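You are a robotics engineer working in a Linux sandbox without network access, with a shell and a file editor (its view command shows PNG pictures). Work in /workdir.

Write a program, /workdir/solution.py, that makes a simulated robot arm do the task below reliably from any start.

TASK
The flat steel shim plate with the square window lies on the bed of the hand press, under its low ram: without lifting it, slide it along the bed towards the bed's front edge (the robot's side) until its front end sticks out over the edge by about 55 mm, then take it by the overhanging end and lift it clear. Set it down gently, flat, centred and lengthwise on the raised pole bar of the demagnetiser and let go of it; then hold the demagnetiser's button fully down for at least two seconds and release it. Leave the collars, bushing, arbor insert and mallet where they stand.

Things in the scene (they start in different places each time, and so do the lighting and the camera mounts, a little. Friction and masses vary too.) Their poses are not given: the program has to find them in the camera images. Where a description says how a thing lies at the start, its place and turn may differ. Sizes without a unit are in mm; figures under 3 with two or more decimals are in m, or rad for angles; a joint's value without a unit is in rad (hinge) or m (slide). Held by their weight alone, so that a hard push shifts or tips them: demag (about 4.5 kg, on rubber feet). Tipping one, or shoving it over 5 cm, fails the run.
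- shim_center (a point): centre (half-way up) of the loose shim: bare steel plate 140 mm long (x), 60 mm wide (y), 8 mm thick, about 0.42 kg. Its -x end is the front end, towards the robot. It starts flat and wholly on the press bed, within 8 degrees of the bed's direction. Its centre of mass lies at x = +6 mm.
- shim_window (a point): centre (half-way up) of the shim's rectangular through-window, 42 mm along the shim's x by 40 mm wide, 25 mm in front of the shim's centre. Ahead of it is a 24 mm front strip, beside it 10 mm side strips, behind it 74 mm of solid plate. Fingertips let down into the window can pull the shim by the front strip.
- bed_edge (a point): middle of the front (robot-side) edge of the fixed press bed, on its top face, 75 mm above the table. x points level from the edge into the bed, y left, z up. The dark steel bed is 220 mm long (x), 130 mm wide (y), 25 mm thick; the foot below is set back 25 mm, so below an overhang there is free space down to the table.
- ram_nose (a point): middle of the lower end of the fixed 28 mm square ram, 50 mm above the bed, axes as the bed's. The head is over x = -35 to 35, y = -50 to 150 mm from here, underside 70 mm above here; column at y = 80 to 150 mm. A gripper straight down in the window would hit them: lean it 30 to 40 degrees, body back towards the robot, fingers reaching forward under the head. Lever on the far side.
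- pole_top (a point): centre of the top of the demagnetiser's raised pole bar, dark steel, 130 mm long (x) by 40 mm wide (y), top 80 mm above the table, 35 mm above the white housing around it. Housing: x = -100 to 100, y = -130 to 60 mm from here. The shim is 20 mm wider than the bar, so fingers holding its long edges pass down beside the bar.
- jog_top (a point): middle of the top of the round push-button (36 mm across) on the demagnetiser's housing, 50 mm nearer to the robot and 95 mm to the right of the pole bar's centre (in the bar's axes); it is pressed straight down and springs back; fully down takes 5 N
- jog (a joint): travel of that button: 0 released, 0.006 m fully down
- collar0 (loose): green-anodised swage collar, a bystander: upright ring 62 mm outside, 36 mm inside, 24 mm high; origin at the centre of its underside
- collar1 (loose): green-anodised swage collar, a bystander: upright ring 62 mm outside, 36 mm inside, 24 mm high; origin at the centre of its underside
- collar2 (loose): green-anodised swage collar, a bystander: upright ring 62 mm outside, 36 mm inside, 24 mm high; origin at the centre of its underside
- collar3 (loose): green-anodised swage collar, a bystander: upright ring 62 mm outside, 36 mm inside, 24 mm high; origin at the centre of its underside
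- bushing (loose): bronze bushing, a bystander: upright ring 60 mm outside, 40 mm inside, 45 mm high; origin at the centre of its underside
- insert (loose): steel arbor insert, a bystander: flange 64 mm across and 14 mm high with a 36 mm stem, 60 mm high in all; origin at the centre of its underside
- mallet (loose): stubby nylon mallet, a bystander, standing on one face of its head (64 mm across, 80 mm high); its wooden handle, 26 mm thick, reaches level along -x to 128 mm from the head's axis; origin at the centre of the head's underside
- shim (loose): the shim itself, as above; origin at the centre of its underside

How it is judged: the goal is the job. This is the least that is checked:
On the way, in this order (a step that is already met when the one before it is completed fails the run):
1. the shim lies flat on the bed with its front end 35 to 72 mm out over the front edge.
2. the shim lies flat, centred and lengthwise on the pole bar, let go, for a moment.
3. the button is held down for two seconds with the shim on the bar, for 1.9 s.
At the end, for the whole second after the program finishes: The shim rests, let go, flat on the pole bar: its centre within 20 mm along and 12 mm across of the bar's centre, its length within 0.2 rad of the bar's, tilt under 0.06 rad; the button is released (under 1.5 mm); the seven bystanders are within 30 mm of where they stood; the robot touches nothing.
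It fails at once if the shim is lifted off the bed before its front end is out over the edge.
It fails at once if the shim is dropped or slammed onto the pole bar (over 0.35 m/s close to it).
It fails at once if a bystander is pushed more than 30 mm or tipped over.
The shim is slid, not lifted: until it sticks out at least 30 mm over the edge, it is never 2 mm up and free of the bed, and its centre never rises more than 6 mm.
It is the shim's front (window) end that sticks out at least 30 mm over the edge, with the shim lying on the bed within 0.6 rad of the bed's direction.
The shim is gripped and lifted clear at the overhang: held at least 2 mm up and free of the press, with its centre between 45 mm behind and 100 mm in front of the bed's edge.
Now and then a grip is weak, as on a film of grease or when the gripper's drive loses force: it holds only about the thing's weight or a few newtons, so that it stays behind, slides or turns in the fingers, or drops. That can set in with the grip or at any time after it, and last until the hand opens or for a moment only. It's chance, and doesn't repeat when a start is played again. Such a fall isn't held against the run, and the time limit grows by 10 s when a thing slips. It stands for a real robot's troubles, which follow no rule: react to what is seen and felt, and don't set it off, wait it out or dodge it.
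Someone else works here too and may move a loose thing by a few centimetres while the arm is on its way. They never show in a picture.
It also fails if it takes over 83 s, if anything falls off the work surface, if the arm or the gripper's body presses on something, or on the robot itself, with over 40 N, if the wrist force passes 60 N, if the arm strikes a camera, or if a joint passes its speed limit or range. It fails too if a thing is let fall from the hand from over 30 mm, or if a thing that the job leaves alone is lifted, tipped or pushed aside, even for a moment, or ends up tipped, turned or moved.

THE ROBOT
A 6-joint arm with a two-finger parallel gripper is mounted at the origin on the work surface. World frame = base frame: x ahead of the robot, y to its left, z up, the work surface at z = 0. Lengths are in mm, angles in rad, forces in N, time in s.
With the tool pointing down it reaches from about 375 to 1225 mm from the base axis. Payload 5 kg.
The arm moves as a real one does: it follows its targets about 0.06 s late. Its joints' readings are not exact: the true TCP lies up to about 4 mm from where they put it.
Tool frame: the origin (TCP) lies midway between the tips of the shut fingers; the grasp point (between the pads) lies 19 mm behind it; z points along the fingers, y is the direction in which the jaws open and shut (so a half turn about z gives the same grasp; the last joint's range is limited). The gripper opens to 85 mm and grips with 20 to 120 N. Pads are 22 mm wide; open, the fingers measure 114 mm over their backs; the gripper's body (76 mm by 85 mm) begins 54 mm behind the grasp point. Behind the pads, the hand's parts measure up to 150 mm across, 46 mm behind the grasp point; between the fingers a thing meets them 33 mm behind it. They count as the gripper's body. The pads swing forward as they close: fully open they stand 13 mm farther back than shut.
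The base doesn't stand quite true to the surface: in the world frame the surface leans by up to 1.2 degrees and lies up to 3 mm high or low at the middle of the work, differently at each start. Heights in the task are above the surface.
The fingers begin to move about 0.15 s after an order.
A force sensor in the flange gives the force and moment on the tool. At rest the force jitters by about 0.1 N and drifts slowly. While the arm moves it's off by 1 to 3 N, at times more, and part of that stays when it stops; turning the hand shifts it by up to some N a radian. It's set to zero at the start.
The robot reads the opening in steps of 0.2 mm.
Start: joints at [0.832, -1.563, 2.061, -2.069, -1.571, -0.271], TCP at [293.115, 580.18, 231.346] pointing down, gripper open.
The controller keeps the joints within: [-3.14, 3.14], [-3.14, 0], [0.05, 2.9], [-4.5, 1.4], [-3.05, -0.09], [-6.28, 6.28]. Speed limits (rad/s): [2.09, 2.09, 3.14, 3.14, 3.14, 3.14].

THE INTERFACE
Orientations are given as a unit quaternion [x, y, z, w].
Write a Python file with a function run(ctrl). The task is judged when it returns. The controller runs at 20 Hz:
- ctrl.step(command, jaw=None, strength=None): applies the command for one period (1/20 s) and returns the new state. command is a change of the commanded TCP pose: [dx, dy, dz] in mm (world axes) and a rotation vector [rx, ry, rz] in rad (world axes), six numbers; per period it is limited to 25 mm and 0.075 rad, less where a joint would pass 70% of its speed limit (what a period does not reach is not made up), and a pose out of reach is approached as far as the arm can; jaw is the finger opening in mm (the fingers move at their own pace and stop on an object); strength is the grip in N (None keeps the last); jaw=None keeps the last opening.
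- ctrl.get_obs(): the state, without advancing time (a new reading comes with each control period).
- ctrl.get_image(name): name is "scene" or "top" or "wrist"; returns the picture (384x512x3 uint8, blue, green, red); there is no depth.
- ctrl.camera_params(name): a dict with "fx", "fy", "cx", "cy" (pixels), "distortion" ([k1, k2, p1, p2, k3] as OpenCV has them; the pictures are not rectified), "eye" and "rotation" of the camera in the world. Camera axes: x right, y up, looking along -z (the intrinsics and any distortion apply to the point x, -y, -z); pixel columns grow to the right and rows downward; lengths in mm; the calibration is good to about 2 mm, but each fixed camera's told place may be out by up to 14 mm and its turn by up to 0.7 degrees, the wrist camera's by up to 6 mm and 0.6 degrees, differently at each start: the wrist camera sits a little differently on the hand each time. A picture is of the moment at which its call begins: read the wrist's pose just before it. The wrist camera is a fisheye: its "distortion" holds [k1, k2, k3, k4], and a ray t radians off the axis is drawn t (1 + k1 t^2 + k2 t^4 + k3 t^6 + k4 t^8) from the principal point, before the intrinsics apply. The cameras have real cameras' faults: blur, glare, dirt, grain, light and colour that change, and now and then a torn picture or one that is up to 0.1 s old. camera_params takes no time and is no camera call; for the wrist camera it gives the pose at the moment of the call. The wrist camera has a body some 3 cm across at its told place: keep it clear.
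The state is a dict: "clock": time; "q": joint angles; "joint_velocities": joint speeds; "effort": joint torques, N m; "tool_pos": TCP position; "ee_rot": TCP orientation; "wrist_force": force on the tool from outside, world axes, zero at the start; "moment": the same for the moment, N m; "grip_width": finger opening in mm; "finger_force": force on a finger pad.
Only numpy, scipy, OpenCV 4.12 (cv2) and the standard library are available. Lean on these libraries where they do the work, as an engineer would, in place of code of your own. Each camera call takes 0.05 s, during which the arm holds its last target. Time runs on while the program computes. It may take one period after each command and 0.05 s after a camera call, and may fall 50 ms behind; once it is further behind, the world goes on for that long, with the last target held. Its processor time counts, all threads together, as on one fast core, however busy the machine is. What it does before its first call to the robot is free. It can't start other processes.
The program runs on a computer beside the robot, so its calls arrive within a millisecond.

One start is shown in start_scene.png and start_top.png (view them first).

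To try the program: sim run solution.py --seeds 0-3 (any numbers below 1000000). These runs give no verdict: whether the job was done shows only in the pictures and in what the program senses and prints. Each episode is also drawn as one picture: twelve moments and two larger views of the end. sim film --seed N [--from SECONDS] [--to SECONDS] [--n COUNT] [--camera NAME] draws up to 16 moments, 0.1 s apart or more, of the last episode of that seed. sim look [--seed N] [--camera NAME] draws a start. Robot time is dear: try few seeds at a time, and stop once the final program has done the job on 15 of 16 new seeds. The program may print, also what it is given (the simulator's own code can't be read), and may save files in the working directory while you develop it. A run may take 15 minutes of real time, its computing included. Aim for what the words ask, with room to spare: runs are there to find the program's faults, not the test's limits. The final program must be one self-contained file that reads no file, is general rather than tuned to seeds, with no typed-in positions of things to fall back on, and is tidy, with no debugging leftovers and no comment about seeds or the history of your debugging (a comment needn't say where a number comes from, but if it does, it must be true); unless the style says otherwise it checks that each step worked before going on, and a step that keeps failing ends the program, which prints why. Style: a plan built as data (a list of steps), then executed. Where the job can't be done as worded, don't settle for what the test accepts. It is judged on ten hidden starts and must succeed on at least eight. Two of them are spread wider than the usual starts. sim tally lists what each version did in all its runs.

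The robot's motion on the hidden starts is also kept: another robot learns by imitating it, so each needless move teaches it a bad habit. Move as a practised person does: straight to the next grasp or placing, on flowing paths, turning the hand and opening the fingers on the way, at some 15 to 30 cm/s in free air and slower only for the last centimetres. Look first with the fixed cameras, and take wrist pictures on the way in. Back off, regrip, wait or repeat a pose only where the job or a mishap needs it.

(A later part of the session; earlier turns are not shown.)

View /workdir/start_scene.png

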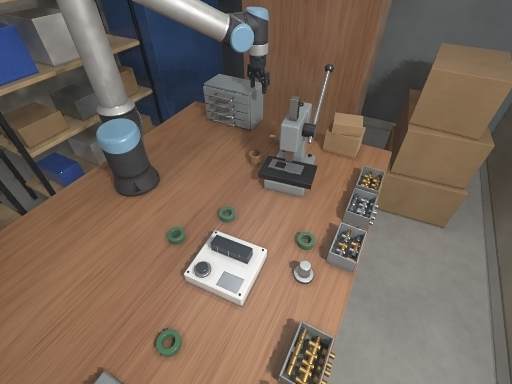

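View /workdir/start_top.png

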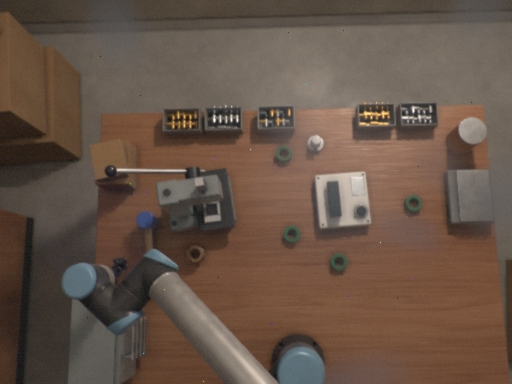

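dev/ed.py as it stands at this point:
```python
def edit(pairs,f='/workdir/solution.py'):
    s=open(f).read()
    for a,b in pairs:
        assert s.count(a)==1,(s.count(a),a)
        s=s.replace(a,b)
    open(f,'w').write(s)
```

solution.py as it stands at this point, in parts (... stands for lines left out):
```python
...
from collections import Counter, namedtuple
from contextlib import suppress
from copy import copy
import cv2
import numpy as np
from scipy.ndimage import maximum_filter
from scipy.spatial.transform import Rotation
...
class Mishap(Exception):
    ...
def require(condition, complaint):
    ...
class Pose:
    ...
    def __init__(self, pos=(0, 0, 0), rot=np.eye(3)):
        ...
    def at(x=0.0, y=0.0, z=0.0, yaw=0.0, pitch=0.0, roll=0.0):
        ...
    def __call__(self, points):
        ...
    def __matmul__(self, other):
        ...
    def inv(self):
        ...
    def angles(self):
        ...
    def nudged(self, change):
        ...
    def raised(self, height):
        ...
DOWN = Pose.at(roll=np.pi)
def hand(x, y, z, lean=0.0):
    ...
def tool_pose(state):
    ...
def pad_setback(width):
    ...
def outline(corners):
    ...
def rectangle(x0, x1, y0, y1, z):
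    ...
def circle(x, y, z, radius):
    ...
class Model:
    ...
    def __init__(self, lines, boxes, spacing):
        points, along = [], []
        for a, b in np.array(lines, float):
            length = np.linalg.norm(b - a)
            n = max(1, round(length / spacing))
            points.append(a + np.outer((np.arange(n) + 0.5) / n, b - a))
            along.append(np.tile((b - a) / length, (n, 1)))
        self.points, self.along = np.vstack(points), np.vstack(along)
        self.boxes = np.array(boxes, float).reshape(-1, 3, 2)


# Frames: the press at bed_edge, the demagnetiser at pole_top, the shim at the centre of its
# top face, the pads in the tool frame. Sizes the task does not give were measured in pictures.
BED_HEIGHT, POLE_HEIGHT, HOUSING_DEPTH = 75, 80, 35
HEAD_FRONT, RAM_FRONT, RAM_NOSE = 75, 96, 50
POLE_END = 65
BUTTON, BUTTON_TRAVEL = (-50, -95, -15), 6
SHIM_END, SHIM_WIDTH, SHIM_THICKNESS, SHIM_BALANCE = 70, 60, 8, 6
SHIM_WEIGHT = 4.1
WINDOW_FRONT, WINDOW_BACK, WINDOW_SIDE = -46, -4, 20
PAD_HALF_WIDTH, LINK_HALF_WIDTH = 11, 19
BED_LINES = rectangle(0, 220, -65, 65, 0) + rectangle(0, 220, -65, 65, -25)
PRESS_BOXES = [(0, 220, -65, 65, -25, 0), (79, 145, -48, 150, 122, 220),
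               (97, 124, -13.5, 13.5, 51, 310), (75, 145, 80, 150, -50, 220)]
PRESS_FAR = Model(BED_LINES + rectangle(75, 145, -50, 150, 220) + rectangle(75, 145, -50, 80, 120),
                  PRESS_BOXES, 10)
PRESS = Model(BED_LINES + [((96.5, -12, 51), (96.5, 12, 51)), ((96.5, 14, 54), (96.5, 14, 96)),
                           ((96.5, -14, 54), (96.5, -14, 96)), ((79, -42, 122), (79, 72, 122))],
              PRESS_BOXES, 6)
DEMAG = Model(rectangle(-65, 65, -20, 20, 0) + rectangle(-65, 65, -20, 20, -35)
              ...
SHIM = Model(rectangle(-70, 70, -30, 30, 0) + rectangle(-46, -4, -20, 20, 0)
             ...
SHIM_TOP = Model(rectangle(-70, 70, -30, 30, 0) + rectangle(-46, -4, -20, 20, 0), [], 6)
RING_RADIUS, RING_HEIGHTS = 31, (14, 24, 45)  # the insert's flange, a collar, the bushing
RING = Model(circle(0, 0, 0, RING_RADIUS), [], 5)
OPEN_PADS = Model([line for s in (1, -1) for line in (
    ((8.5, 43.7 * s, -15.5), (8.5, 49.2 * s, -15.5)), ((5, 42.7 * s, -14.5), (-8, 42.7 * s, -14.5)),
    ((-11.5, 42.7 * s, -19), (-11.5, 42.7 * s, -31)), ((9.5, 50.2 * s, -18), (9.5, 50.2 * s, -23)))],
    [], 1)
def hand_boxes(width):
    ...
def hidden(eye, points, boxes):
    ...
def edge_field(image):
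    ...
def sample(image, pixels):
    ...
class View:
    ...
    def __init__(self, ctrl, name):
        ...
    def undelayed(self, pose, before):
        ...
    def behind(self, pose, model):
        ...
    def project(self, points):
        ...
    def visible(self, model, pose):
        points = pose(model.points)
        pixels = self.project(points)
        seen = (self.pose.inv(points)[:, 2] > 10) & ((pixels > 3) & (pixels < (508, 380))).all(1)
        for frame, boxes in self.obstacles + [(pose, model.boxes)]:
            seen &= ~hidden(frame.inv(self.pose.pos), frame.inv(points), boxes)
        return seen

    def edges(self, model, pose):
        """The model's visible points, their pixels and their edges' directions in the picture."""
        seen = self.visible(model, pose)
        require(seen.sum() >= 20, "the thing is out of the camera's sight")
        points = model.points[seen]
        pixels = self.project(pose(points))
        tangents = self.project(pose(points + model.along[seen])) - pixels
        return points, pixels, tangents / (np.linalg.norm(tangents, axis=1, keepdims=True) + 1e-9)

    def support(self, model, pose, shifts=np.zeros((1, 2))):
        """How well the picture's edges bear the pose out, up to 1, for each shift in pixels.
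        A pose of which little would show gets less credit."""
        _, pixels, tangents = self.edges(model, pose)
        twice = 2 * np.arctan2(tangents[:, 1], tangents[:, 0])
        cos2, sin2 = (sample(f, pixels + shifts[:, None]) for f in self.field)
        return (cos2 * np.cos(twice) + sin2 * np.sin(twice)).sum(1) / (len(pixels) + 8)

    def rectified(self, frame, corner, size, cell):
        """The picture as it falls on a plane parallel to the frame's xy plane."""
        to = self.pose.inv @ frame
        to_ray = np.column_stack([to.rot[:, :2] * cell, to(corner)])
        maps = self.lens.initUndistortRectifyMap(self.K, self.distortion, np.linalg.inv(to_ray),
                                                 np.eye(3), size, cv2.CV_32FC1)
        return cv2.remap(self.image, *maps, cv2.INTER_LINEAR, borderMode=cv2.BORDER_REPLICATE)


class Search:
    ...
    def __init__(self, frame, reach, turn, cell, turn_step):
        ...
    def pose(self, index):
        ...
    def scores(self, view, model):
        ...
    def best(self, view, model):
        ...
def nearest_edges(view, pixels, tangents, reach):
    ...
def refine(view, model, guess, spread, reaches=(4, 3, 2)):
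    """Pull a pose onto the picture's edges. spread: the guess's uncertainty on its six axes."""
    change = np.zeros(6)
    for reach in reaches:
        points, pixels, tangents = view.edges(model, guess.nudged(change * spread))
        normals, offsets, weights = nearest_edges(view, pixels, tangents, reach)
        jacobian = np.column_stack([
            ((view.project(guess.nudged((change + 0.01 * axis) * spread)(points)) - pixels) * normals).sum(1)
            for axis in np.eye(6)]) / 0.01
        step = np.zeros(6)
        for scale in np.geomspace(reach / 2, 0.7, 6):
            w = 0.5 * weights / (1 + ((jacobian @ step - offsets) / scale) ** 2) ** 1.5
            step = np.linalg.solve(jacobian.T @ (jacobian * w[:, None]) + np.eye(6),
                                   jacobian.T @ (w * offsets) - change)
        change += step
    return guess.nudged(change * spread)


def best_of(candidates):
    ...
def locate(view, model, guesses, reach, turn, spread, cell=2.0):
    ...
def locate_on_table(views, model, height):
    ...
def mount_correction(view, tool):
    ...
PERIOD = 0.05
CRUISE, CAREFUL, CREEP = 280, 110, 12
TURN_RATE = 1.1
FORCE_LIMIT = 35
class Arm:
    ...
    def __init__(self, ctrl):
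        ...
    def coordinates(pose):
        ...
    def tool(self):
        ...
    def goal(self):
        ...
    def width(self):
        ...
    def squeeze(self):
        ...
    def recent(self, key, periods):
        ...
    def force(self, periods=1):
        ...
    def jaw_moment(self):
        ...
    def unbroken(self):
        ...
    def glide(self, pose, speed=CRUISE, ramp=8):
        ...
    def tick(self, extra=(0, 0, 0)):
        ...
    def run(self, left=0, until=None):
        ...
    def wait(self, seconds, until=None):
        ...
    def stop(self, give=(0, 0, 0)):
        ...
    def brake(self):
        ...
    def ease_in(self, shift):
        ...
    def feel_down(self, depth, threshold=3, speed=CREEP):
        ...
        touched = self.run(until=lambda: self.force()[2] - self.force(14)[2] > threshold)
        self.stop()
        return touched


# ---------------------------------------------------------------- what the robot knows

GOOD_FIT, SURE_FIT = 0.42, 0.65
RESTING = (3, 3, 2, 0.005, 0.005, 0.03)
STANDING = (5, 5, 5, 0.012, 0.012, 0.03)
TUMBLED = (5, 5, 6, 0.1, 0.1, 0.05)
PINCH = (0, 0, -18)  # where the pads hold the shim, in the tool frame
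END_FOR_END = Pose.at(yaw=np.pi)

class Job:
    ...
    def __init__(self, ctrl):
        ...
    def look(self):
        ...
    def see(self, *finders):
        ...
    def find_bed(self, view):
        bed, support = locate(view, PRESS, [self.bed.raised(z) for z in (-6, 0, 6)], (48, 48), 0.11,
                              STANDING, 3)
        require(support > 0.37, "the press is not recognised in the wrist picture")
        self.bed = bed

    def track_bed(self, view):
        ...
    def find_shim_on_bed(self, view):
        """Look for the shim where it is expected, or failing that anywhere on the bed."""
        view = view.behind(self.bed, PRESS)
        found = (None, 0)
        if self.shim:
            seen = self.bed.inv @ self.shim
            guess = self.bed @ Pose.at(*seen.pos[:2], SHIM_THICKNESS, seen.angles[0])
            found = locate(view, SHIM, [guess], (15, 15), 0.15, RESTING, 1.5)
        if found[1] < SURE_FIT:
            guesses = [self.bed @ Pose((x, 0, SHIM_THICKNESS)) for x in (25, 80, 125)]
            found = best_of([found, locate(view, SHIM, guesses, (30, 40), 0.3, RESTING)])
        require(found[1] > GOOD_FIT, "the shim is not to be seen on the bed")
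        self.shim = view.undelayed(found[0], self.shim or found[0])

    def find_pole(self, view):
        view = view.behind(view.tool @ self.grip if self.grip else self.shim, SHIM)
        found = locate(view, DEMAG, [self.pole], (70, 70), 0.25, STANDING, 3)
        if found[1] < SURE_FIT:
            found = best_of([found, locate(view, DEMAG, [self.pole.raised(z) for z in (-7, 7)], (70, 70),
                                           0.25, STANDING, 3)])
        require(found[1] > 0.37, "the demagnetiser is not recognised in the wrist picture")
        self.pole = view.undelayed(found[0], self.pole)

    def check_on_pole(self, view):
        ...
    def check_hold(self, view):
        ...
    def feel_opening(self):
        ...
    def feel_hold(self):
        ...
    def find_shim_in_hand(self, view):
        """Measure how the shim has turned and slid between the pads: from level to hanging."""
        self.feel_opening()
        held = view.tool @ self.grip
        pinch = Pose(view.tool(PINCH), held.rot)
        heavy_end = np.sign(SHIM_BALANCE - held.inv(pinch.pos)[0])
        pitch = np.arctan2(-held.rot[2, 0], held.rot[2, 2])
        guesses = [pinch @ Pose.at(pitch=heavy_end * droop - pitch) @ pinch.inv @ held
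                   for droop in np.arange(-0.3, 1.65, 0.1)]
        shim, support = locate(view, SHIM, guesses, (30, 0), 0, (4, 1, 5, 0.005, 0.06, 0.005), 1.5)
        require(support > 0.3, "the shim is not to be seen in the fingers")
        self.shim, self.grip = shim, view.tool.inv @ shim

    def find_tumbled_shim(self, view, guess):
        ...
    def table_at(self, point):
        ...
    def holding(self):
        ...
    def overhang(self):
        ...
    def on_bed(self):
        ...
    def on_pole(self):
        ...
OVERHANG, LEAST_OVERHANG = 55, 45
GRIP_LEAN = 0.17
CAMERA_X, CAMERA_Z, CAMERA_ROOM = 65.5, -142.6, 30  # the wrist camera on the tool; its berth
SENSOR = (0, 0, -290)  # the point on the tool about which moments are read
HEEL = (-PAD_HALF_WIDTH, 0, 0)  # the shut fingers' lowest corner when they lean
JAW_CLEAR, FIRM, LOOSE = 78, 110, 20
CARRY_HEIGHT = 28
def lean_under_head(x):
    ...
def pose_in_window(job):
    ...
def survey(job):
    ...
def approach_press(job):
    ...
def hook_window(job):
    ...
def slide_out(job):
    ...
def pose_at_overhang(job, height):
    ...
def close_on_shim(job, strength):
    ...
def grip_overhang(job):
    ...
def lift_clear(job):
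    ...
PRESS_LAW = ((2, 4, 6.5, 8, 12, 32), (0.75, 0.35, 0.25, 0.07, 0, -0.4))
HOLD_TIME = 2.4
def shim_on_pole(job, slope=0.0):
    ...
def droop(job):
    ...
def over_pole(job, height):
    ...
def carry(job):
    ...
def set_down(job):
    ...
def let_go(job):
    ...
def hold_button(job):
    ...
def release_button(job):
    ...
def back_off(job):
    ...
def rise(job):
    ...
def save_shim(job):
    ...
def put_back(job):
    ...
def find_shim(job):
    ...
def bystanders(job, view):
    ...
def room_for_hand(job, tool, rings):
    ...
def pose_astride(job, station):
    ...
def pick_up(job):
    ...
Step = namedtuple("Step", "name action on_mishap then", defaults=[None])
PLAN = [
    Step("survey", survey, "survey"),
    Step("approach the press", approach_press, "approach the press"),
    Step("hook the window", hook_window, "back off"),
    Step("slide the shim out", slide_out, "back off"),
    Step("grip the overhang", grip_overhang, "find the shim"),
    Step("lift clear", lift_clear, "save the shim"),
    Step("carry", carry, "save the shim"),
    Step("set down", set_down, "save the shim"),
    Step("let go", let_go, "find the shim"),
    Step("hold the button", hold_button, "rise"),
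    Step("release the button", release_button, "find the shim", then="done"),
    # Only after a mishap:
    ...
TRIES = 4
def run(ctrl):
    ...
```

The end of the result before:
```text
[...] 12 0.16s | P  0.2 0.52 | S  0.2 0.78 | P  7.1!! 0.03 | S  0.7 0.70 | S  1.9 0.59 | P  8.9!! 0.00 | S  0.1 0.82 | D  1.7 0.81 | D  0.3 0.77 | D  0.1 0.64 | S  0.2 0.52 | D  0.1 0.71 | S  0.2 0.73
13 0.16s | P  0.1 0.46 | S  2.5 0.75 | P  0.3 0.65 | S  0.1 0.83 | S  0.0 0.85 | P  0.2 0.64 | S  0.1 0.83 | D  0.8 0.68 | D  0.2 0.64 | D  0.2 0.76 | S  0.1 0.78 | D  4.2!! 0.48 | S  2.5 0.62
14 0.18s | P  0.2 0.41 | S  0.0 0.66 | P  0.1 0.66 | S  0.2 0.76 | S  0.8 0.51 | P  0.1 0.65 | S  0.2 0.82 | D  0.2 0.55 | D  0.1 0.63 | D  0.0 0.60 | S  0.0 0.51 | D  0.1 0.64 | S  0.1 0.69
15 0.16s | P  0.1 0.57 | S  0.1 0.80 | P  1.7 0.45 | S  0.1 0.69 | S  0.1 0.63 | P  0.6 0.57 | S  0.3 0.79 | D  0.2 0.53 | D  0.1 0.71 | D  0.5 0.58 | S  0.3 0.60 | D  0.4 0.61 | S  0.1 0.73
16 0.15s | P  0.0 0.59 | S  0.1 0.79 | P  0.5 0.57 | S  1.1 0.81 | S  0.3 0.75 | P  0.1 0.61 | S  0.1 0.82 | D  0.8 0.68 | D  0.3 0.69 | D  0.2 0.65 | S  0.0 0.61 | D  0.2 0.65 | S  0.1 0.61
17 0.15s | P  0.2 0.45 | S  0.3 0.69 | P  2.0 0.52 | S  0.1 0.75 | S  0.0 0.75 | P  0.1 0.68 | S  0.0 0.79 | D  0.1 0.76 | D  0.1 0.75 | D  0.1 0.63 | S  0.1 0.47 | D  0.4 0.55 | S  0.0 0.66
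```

```bash
cd /workdir/dev; python3 - <<'E'
from ed import edit
s=open('/workdir/solution.py').read()
def between(a,b): i=s.index(a); return s[i:s.index(b,i)]
edit([
('''        self.boxes = np.array(boxes, float).reshape(-1, 3, 2)
''','''        self.boxes = np.array(boxes, float).reshape(-1, 3, 2)

    def weights(self, seen):
        """Weights of the points in view. Crosswise edges count as much as all others together,
        since the long edges alone fit anywhere along a thing; a mere few points count for less."""
        crosswise = np.abs(self.along[seen, 1]) > 0.7
        return 0.5 / (np.where(crosswise, crosswise.sum(), (~crosswise).sum()) + 4)
'''),
(between("    def edges(self","    def rectified"),'''    def edges(self, model, pose):
        """Which of the model's points are visible, their pixels and their edges' directions."""
        seen = self.visible(model, pose)
        require(seen.sum() >= 20, "the thing is out of the camera's sight")
        pixels = self.project(pose(model.points[seen]))
        tangents = self.project(pose(model.points[seen] + model.along[seen])) - pixels
        return seen, pixels, tangents / (np.linalg.norm(tangents, axis=1, keepdims=True) + 1e-9)

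    def support(self, model, pose, shifts=np.zeros((1, 2))):
        """How well the picture's edges bear the pose out, up to 1, for each shift in pixels."""
        seen, pixels, tangents = self.edges(model, pose)
        twice = 2 * np.arctan2(tangents[:, 1], tangents[:, 0])
        cos2, sin2 = (sample(f, pixels + shifts[:, None]) for f in self.field)
        return (cos2 * np.cos(twice) + sin2 * np.sin(twice)) @ model.weights(seen)

'''),
("        points, pixels, tangents = view.edges(model, guess.nudged(change * spread))\n","        seen, pixels, tangents = view.edges(model, guess.nudged(change * spread))\n        points = model.points[seen]\n"),
('''            found = best_of([found, locate(view, SHIM, guesses, (30, 40), 0.3, RESTING)])
''','''            elsewhere = locate(view, SHIM, guesses, (30, 40), 0.3, RESTING)
            found = elsewhere if elsewhere[1] > found[1] + 0.1 else found
'''),
("GOOD_FIT, SURE_FIT = 0.42, 0.65","GOOD_FIT, SURE_FIT = 0.32, 0.6"),
('require(support > 0.37, "the press is','require(support > GOOD_FIT, "the press is'),
('require(found[1] > 0.37, "the demag','require(found[1] > GOOD_FIT, "the demag'),
('require(support > 0.3, "the shim is not to be seen in','require(support > GOOD_FIT, "the shim is not to be seen in'),
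])
E
cd ..; python3 dev/replay.py 0 0 $(seq 0 17) > /tmp/o0 & python3 dev/replay.py 1 1 $(seq 0 17) > /tmp/o1 & python3 dev/replay.py 3 1 $(seq 0 17) > /tmp/o3 & python3 dev/replay.py 2 1 $(seq 0 17) > /tmp/o2; wait; cat /tmp/o0; echo; cat /tmp/o1 /tmp/o2 /tmp/o3 | grep -e '!!' -e XX
```

```text
 0 0.14s | P  0.0 0.74 | S  0.1 0.76 | P  0.3 0.70 | S  2.8 0.71 | S  0.1 0.68 | P  0.0 0.80 | S  0.0 0.86 | D  0.2 0.56 | D  0.1 0.70 | D  3.1 0.59 | S  0.0 0.66 | D  2.9 0.58 | S  4.8!! 0.64
 1 0.14s | P  0.0 0.68 | S  0.0 0.81 | P  0.0 0.72 | S  0.3 0.68 | S  0.2 0.78 | P  0.0 0.74 | S  0.1 0.86 | D  0.0 0.80 | D  0.0 0.76 | D  0.0 0.75 | S  0.0 0.60 | D  0.1 0.69 | S  0.0 0.74
 2 0.14s | P  0.0 0.60 | S  0.1 0.80 | P  0.0 0.71 | S  0.0 0.82 | S  0.0 0.82 | P  0.0 0.73 | S  0.1 0.87 | D  0.0 0.80 | D  0.0 0.78 | D  0.0 0.77 | S  0.0 0.73 | D  0.0 0.71 | S  0.0 0.76
 3 0.14s | P  0.0 0.58 | S  0.0 0.83 | P  0.0 0.76 | S  0.1 0.78 | S  0.0 0.78 | P  0.0 0.78 | S  0.0 0.82 | D  0.0 0.80 | D  0.0 0.79 | D  0.1 0.80 | S  0.0 0.63 | D  0.4 0.70 | S  1.4 0.74
 4 0.14s | P  0.0 0.72 | S  0.1 0.82 | P  0.6 0.73 | S  0.1 0.86 | S  0.1 0.83 | P  0.0 0.81 | S  0.0 0.85 | D  0.0 0.77 | D  0.0 0.62 | D  0.0 0.64 | S  0.0 0.72 | D  0.1 0.70 | S  0.0 0.72
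 5 0.14s | P  0.0 0.67 | S  0.0 0.81 | P  0.0 0.72 | S  0.1 0.79 | S  0.0 0.72 | P  0.0 0.79 | S  0.0 0.85 | D  0.0 0.70 | D  0.4 0.76 | D  0.0 0.74 | S  0.0 0.75 | D  0.0 0.70 | S  0.0 0.75
 6 0.14s | P  0.0 0.51 | S  0.1 0.58 | P  0.0 0.64 | S 51.8!! 0.73 | S 42.0!! 0.72 | P  0.1 0.66 | S  0.1 0.79 | D  0.1 0.67 | D  0.0 0.65 | D  0.0 0.65 | S  0.0 0.68 | D  0.1 0.61 | S  0.0 0.67
 7 0.14s | P  0.0 0.67 | S  0.1 0.72 | P  0.0 0.77 | S  0.1 0.63 | S  0.1 0.61 | P  0.0 0.78 | S  0.1 0.81 | D  0.0 0.79 | D  0.4 0.76 | D  0.1 0.80 | S  0.0 0.72 | D  0.1 0.72 | S  0.0 0.74
 8 0.14s | P  0.0 0.70 | S  0.1 0.78 | P  0.0 0.56 | S  2.3 0.80 | S  0.1 0.73 | P  0.0 0.79 | S  0.1 0.87 | D  0.2 0.76 | D  0.1 0.79 | D  0.1 0.81 | S  0.0 0.75 | D  0.0 0.73 | S  0.0 0.78
 9 0.14s | P  0.1 0.65 | S  0.0 0.77 | P  0.0 0.67 | S  0.3 0.78 | S  0.1 0.72 | P  0.0 0.67 | S  0.0 0.86 | D  0.0 0.74 | D  0.9 0.75 | D  0.1 0.76 | S  0.0 0.66 | D  0.1 0.65 | S  0.0 0.74
10 0.15s | P  0.0 0.74 | S  0.1 0.80 | P  2.4 0.68 | S  0.0 0.75 | S  0.1 0.66 | P  0.5 0.72 | S  0.1 0.86 | D  0.1 0.80 | D  0.0 0.73 | D  0.0 0.77 | S  0.0 0.74 | D  0.0 0.68 | S  0.1 0.68
11 0.14s | P  0.0 0.64 | S  0.1 0.82 | P  0.0 0.61 | S  0.0 0.83 | S  0.0 0.82 | P  0.0 0.79 | S  0.1 0.85 | D  0.0 0.81 | D  0.0 0.80 | D  0.2 0.83 | S  0.0 0.67 | D  0.3 0.70 | S  2.3 0.61
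12 0.14s | P  0.0 0.65 | S  0.0 0.76 | P  0.0 0.65 | S  0.3 0.86 | S  0.0 0.86 | P  0.0 0.69 | S  0.1 0.88 | D  0.0 0.81 | D  0.0 0.82 | D  0.0 0.86 | S  0.0 0.83 | D  0.1 0.79 | S  0.2 0.79
13 0.14s | P  0.1 0.63 | S  0.3 0.81 | P  0.0 0.71 | S  0.2 0.86 | S  0.0 0.83 | P  2.0 0.77 | S  0.1 0.86 | D  0.2 0.70 | D  0.2 0.73 | D  0.1 0.77 | S  0.0 0.82 | D  0.1 0.69 | S  2.4 0.71
14 0.14s | P  0.0 0.53 | S  0.1 0.71 | P  0.0 0.72 | S  0.2 0.75 | S  0.0 0.76 | P  0.0 0.66 | S  0.1 0.84 | D  0.0 0.75 | D  0.0 0.77 | D  0.0 0.80 | S  0.0 0.73 | D  0.0 0.77 | S  0.0 0.73
15 0.14s | P  0.0 0.63 | S  0.1 0.80 | P  0.0 0.71 | S  0.1 0.82 | S  0.0 0.80 | P  0.0 0.70 | S  0.1 0.87 | D  0.0 0.59 | D  0.0 0.74 | D  0.0 0.68 | S  0.0 0.77 | D  0.0 0.72 | S  0.0 0.76
16 0.14s | P  0.0 0.71 | S  0.7 0.82 | P  1.1 0.66 | S  0.6 0.80 | S  0.4 0.79 | P  0.1 0.74 | S  0.1 0.86 | D  0.0 0.68 | D  0.1 0.78 | D  0.0 0.75 | S  0.0 0.71 | D  0.0 0.76 | S  0.1 0.73
17 0.14s | P  0.0 0.74 | S  0.1 0.77 | P  0.0 0.77 | S  0.1 0.72 | S  0.0 0.73 | P  0.0 0.83 | S  0.0 0.86 | D  0.1 0.85 | D  0.1 0.84 | D  0.0 0.82 | S  0.0 0.75 | D  0.1 0.73 | S  0.1 0.74

 0 0.19s | P  0.1 0.47 | S  0.1 0.66 | P  0.1 0.67 | S  3.0 0.78 | S  0.3 0.69 | P  0.1 0.71 | S  0.1 0.81 | D  0.1 0.55 | D  0.4 0.60 | D  0.1 0.53 | S  0.1 0.53 | D  0.3 0.47 | S  4.6!! 0.52
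 6 0.16s | P  0.1 0.40 | S  3.1 0.49 | P  0.7 0.63 | S 51.0!! 0.76 | S 42.0!! 0.66 | P  0.2 0.64 | S  0.0 0.80 | D  0.2 0.67 | D  0.1 0.56 | D  0.1 0.57 | S  0.1 0.62 | D  0.2 0.54 | S  0.0 0.63
 7 0.17s | P  0.2 0.61 | S  0.1 0.68 | P  0.1 0.71 | S 73.9!! 0.65 | S 73.6!! 0.67 | P  0.2 0.56 | S  0.1 0.63 | D  0.2 0.79 | D  0.6 0.58 | D  0.3 0.65 | S  0.1 0.50 | D  0.4 0.57 | S  0.1 0.63
 8 0.16s | P  0.7 0.44 | S  0.4 0.69 | P  6.9!! 0.55 | S  1.9 0.63 | S  1.1 0.57 | P  0.2 0.66 | S  0.2 0.79 | D  0.2 0.66 | D  0.6 0.47 | D  0.5 0.73 | S  0.1 0.64 | D  0.4 0.51 | S  0.1 0.52
 9 0.16s | P  0.1 0.40 | S  0.3 0.66 | P  0.5 0.56 | S  4.4!! 0.61 | S  0.2 0.56 | P  0.2 0.63 | S  0.0 0.85 | D  0.3 0.67 | D  0.9 0.65 | D  0.0 0.61 | S  0.1 0.41 | D  0.2 0.59 | S  0.1 0.70
11 0.16s | P  0.1 0.43 | S  0.3 0.74 | P  0.7 0.42 | S  0.3 0.77 | S  0.3 0.83 | P  0.0 0.79 | S  0.0 0.84 | D  0.7 0.72 | D  0.2 0.81 | D  0.3 0.77 | S  0.1 0.57 XX the shim does not lie centred on the bar
12 XX the press is not recognised in the wrist picture
 0 0.18s | P  0.4 0.70 | S  0.2 0.74 | P  1.5 0.55 | S  3.0 0.70 | S  1.2 0.61 | P  0.1 0.79 | S  0.1 0.85 | D  0.1 0.51 | D  0.3 0.58 | D  0.4 0.53 | S  0.1 0.60 | D  0.2 0.52 | S  4.6!! 0.60
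 1 XX the press is not recognised in the wrist picture
 6 0.15s | P  0.3 0.46 | S  0.3 0.55 | P  0.7 0.45 | S 51.3!! 0.65 | S 42.0!! 0.71 | P  0.2 0.59 | S  0.0 0.78 | D  0.2 0.63 | D  0.1 0.66 | D  0.1 0.55 | S  0.1 0.63 | D  0.0 0.50 | S  0.1 0.57
 8 0.16s | P  0.1 0.70 | S  0.2 0.78 | P  6.2!! 0.63 | S  1.8 0.67 | S  1.3 0.60 | P  0.1 0.68 | S  0.1 0.81 | D  0.2 0.71 | D  0.2 0.73 | D  0.3 0.79 | S  0.0 0.72 | D  0.1 0.57 | S  0.1 0.57
 9 XX the press is not recognised in the wrist picture
11 0.16s | P  0.4 0.44 | S  0.4 0.74 | P  0.1 0.53 | S  0.0 0.82 | S  0.1 0.76 | P  0.0 0.75 | S  0.0 0.81 | D  0.6 0.76 | D  0.5 0.60 | D  0.4 0.69 | S  0.1 0.58 XX the shim does not lie centred on the bar
12 XX the press is not recognised in the wrist picture
 6 0.16s | P  3.2 0.46 | S  0.8 0.56 | P  3.3 0.51 | S 47.3!! 0.62 | S 42.0!! 0.64 | P  2.4 0.49 | S  0.1 0.74 | D  0.2 0.56 | D  0.1 0.65 | D  0.3 0.62 | S  0.2 0.63 | D  0.2 0.56 | S  0.1 0.64
 8 0.16s | P  0.5 0.69 | S  0.3 0.77 | P  7.1!! 0.61 | S  1.9 0.64 | S  1.0 0.60 | P  0.0 0.69 | S  0.2 0.81 | D  0.3 0.73 | D  0.1 0.66 | D  0.3 0.57 | S  0.1 0.47 | D  0.1 0.65 | S  0.0 0.73
 9 0.16s | P  0.2 0.49 | S  0.4 0.70 | P  3.1 0.33 | S  0.2 0.54 | S  0.0 0.61 | P  1.0 0.37 | S  0.1 0.73 | D  0.2 0.57 | D  0.9 0.66 XX the shim is not to be seen on the bar
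11 0.16s | P  0.1 0.61 | S  0.1 0.81 | P  0.1 0.57 | S  0.1 0.82 | S  0.0 0.79 | P  0.0 0.69 | S  0.1 0.77 | D  0.3 0.74 | D  0.0 0.80 | D  0.2 0.77 | S  0.1 0.61 XX the shim does not lie centred on the bar
12 XX the press is not recognised in the wrist picture
13 XX the press is not recognised in the wrist picture
15 0.22s | P  0.3 0.46 | S  0.1 0.59 | P  4.2!! 0.48 | S  0.8 0.76 | S  1.2 0.58 | P  1.8 0.68 | S  0.1 0.87 | D  0.4 0.49 | D  0.5 0.56 | D  0.4 0.49 | S  0.0 0.56 | D  0.3 0.57 | S  0.0 0.62
```

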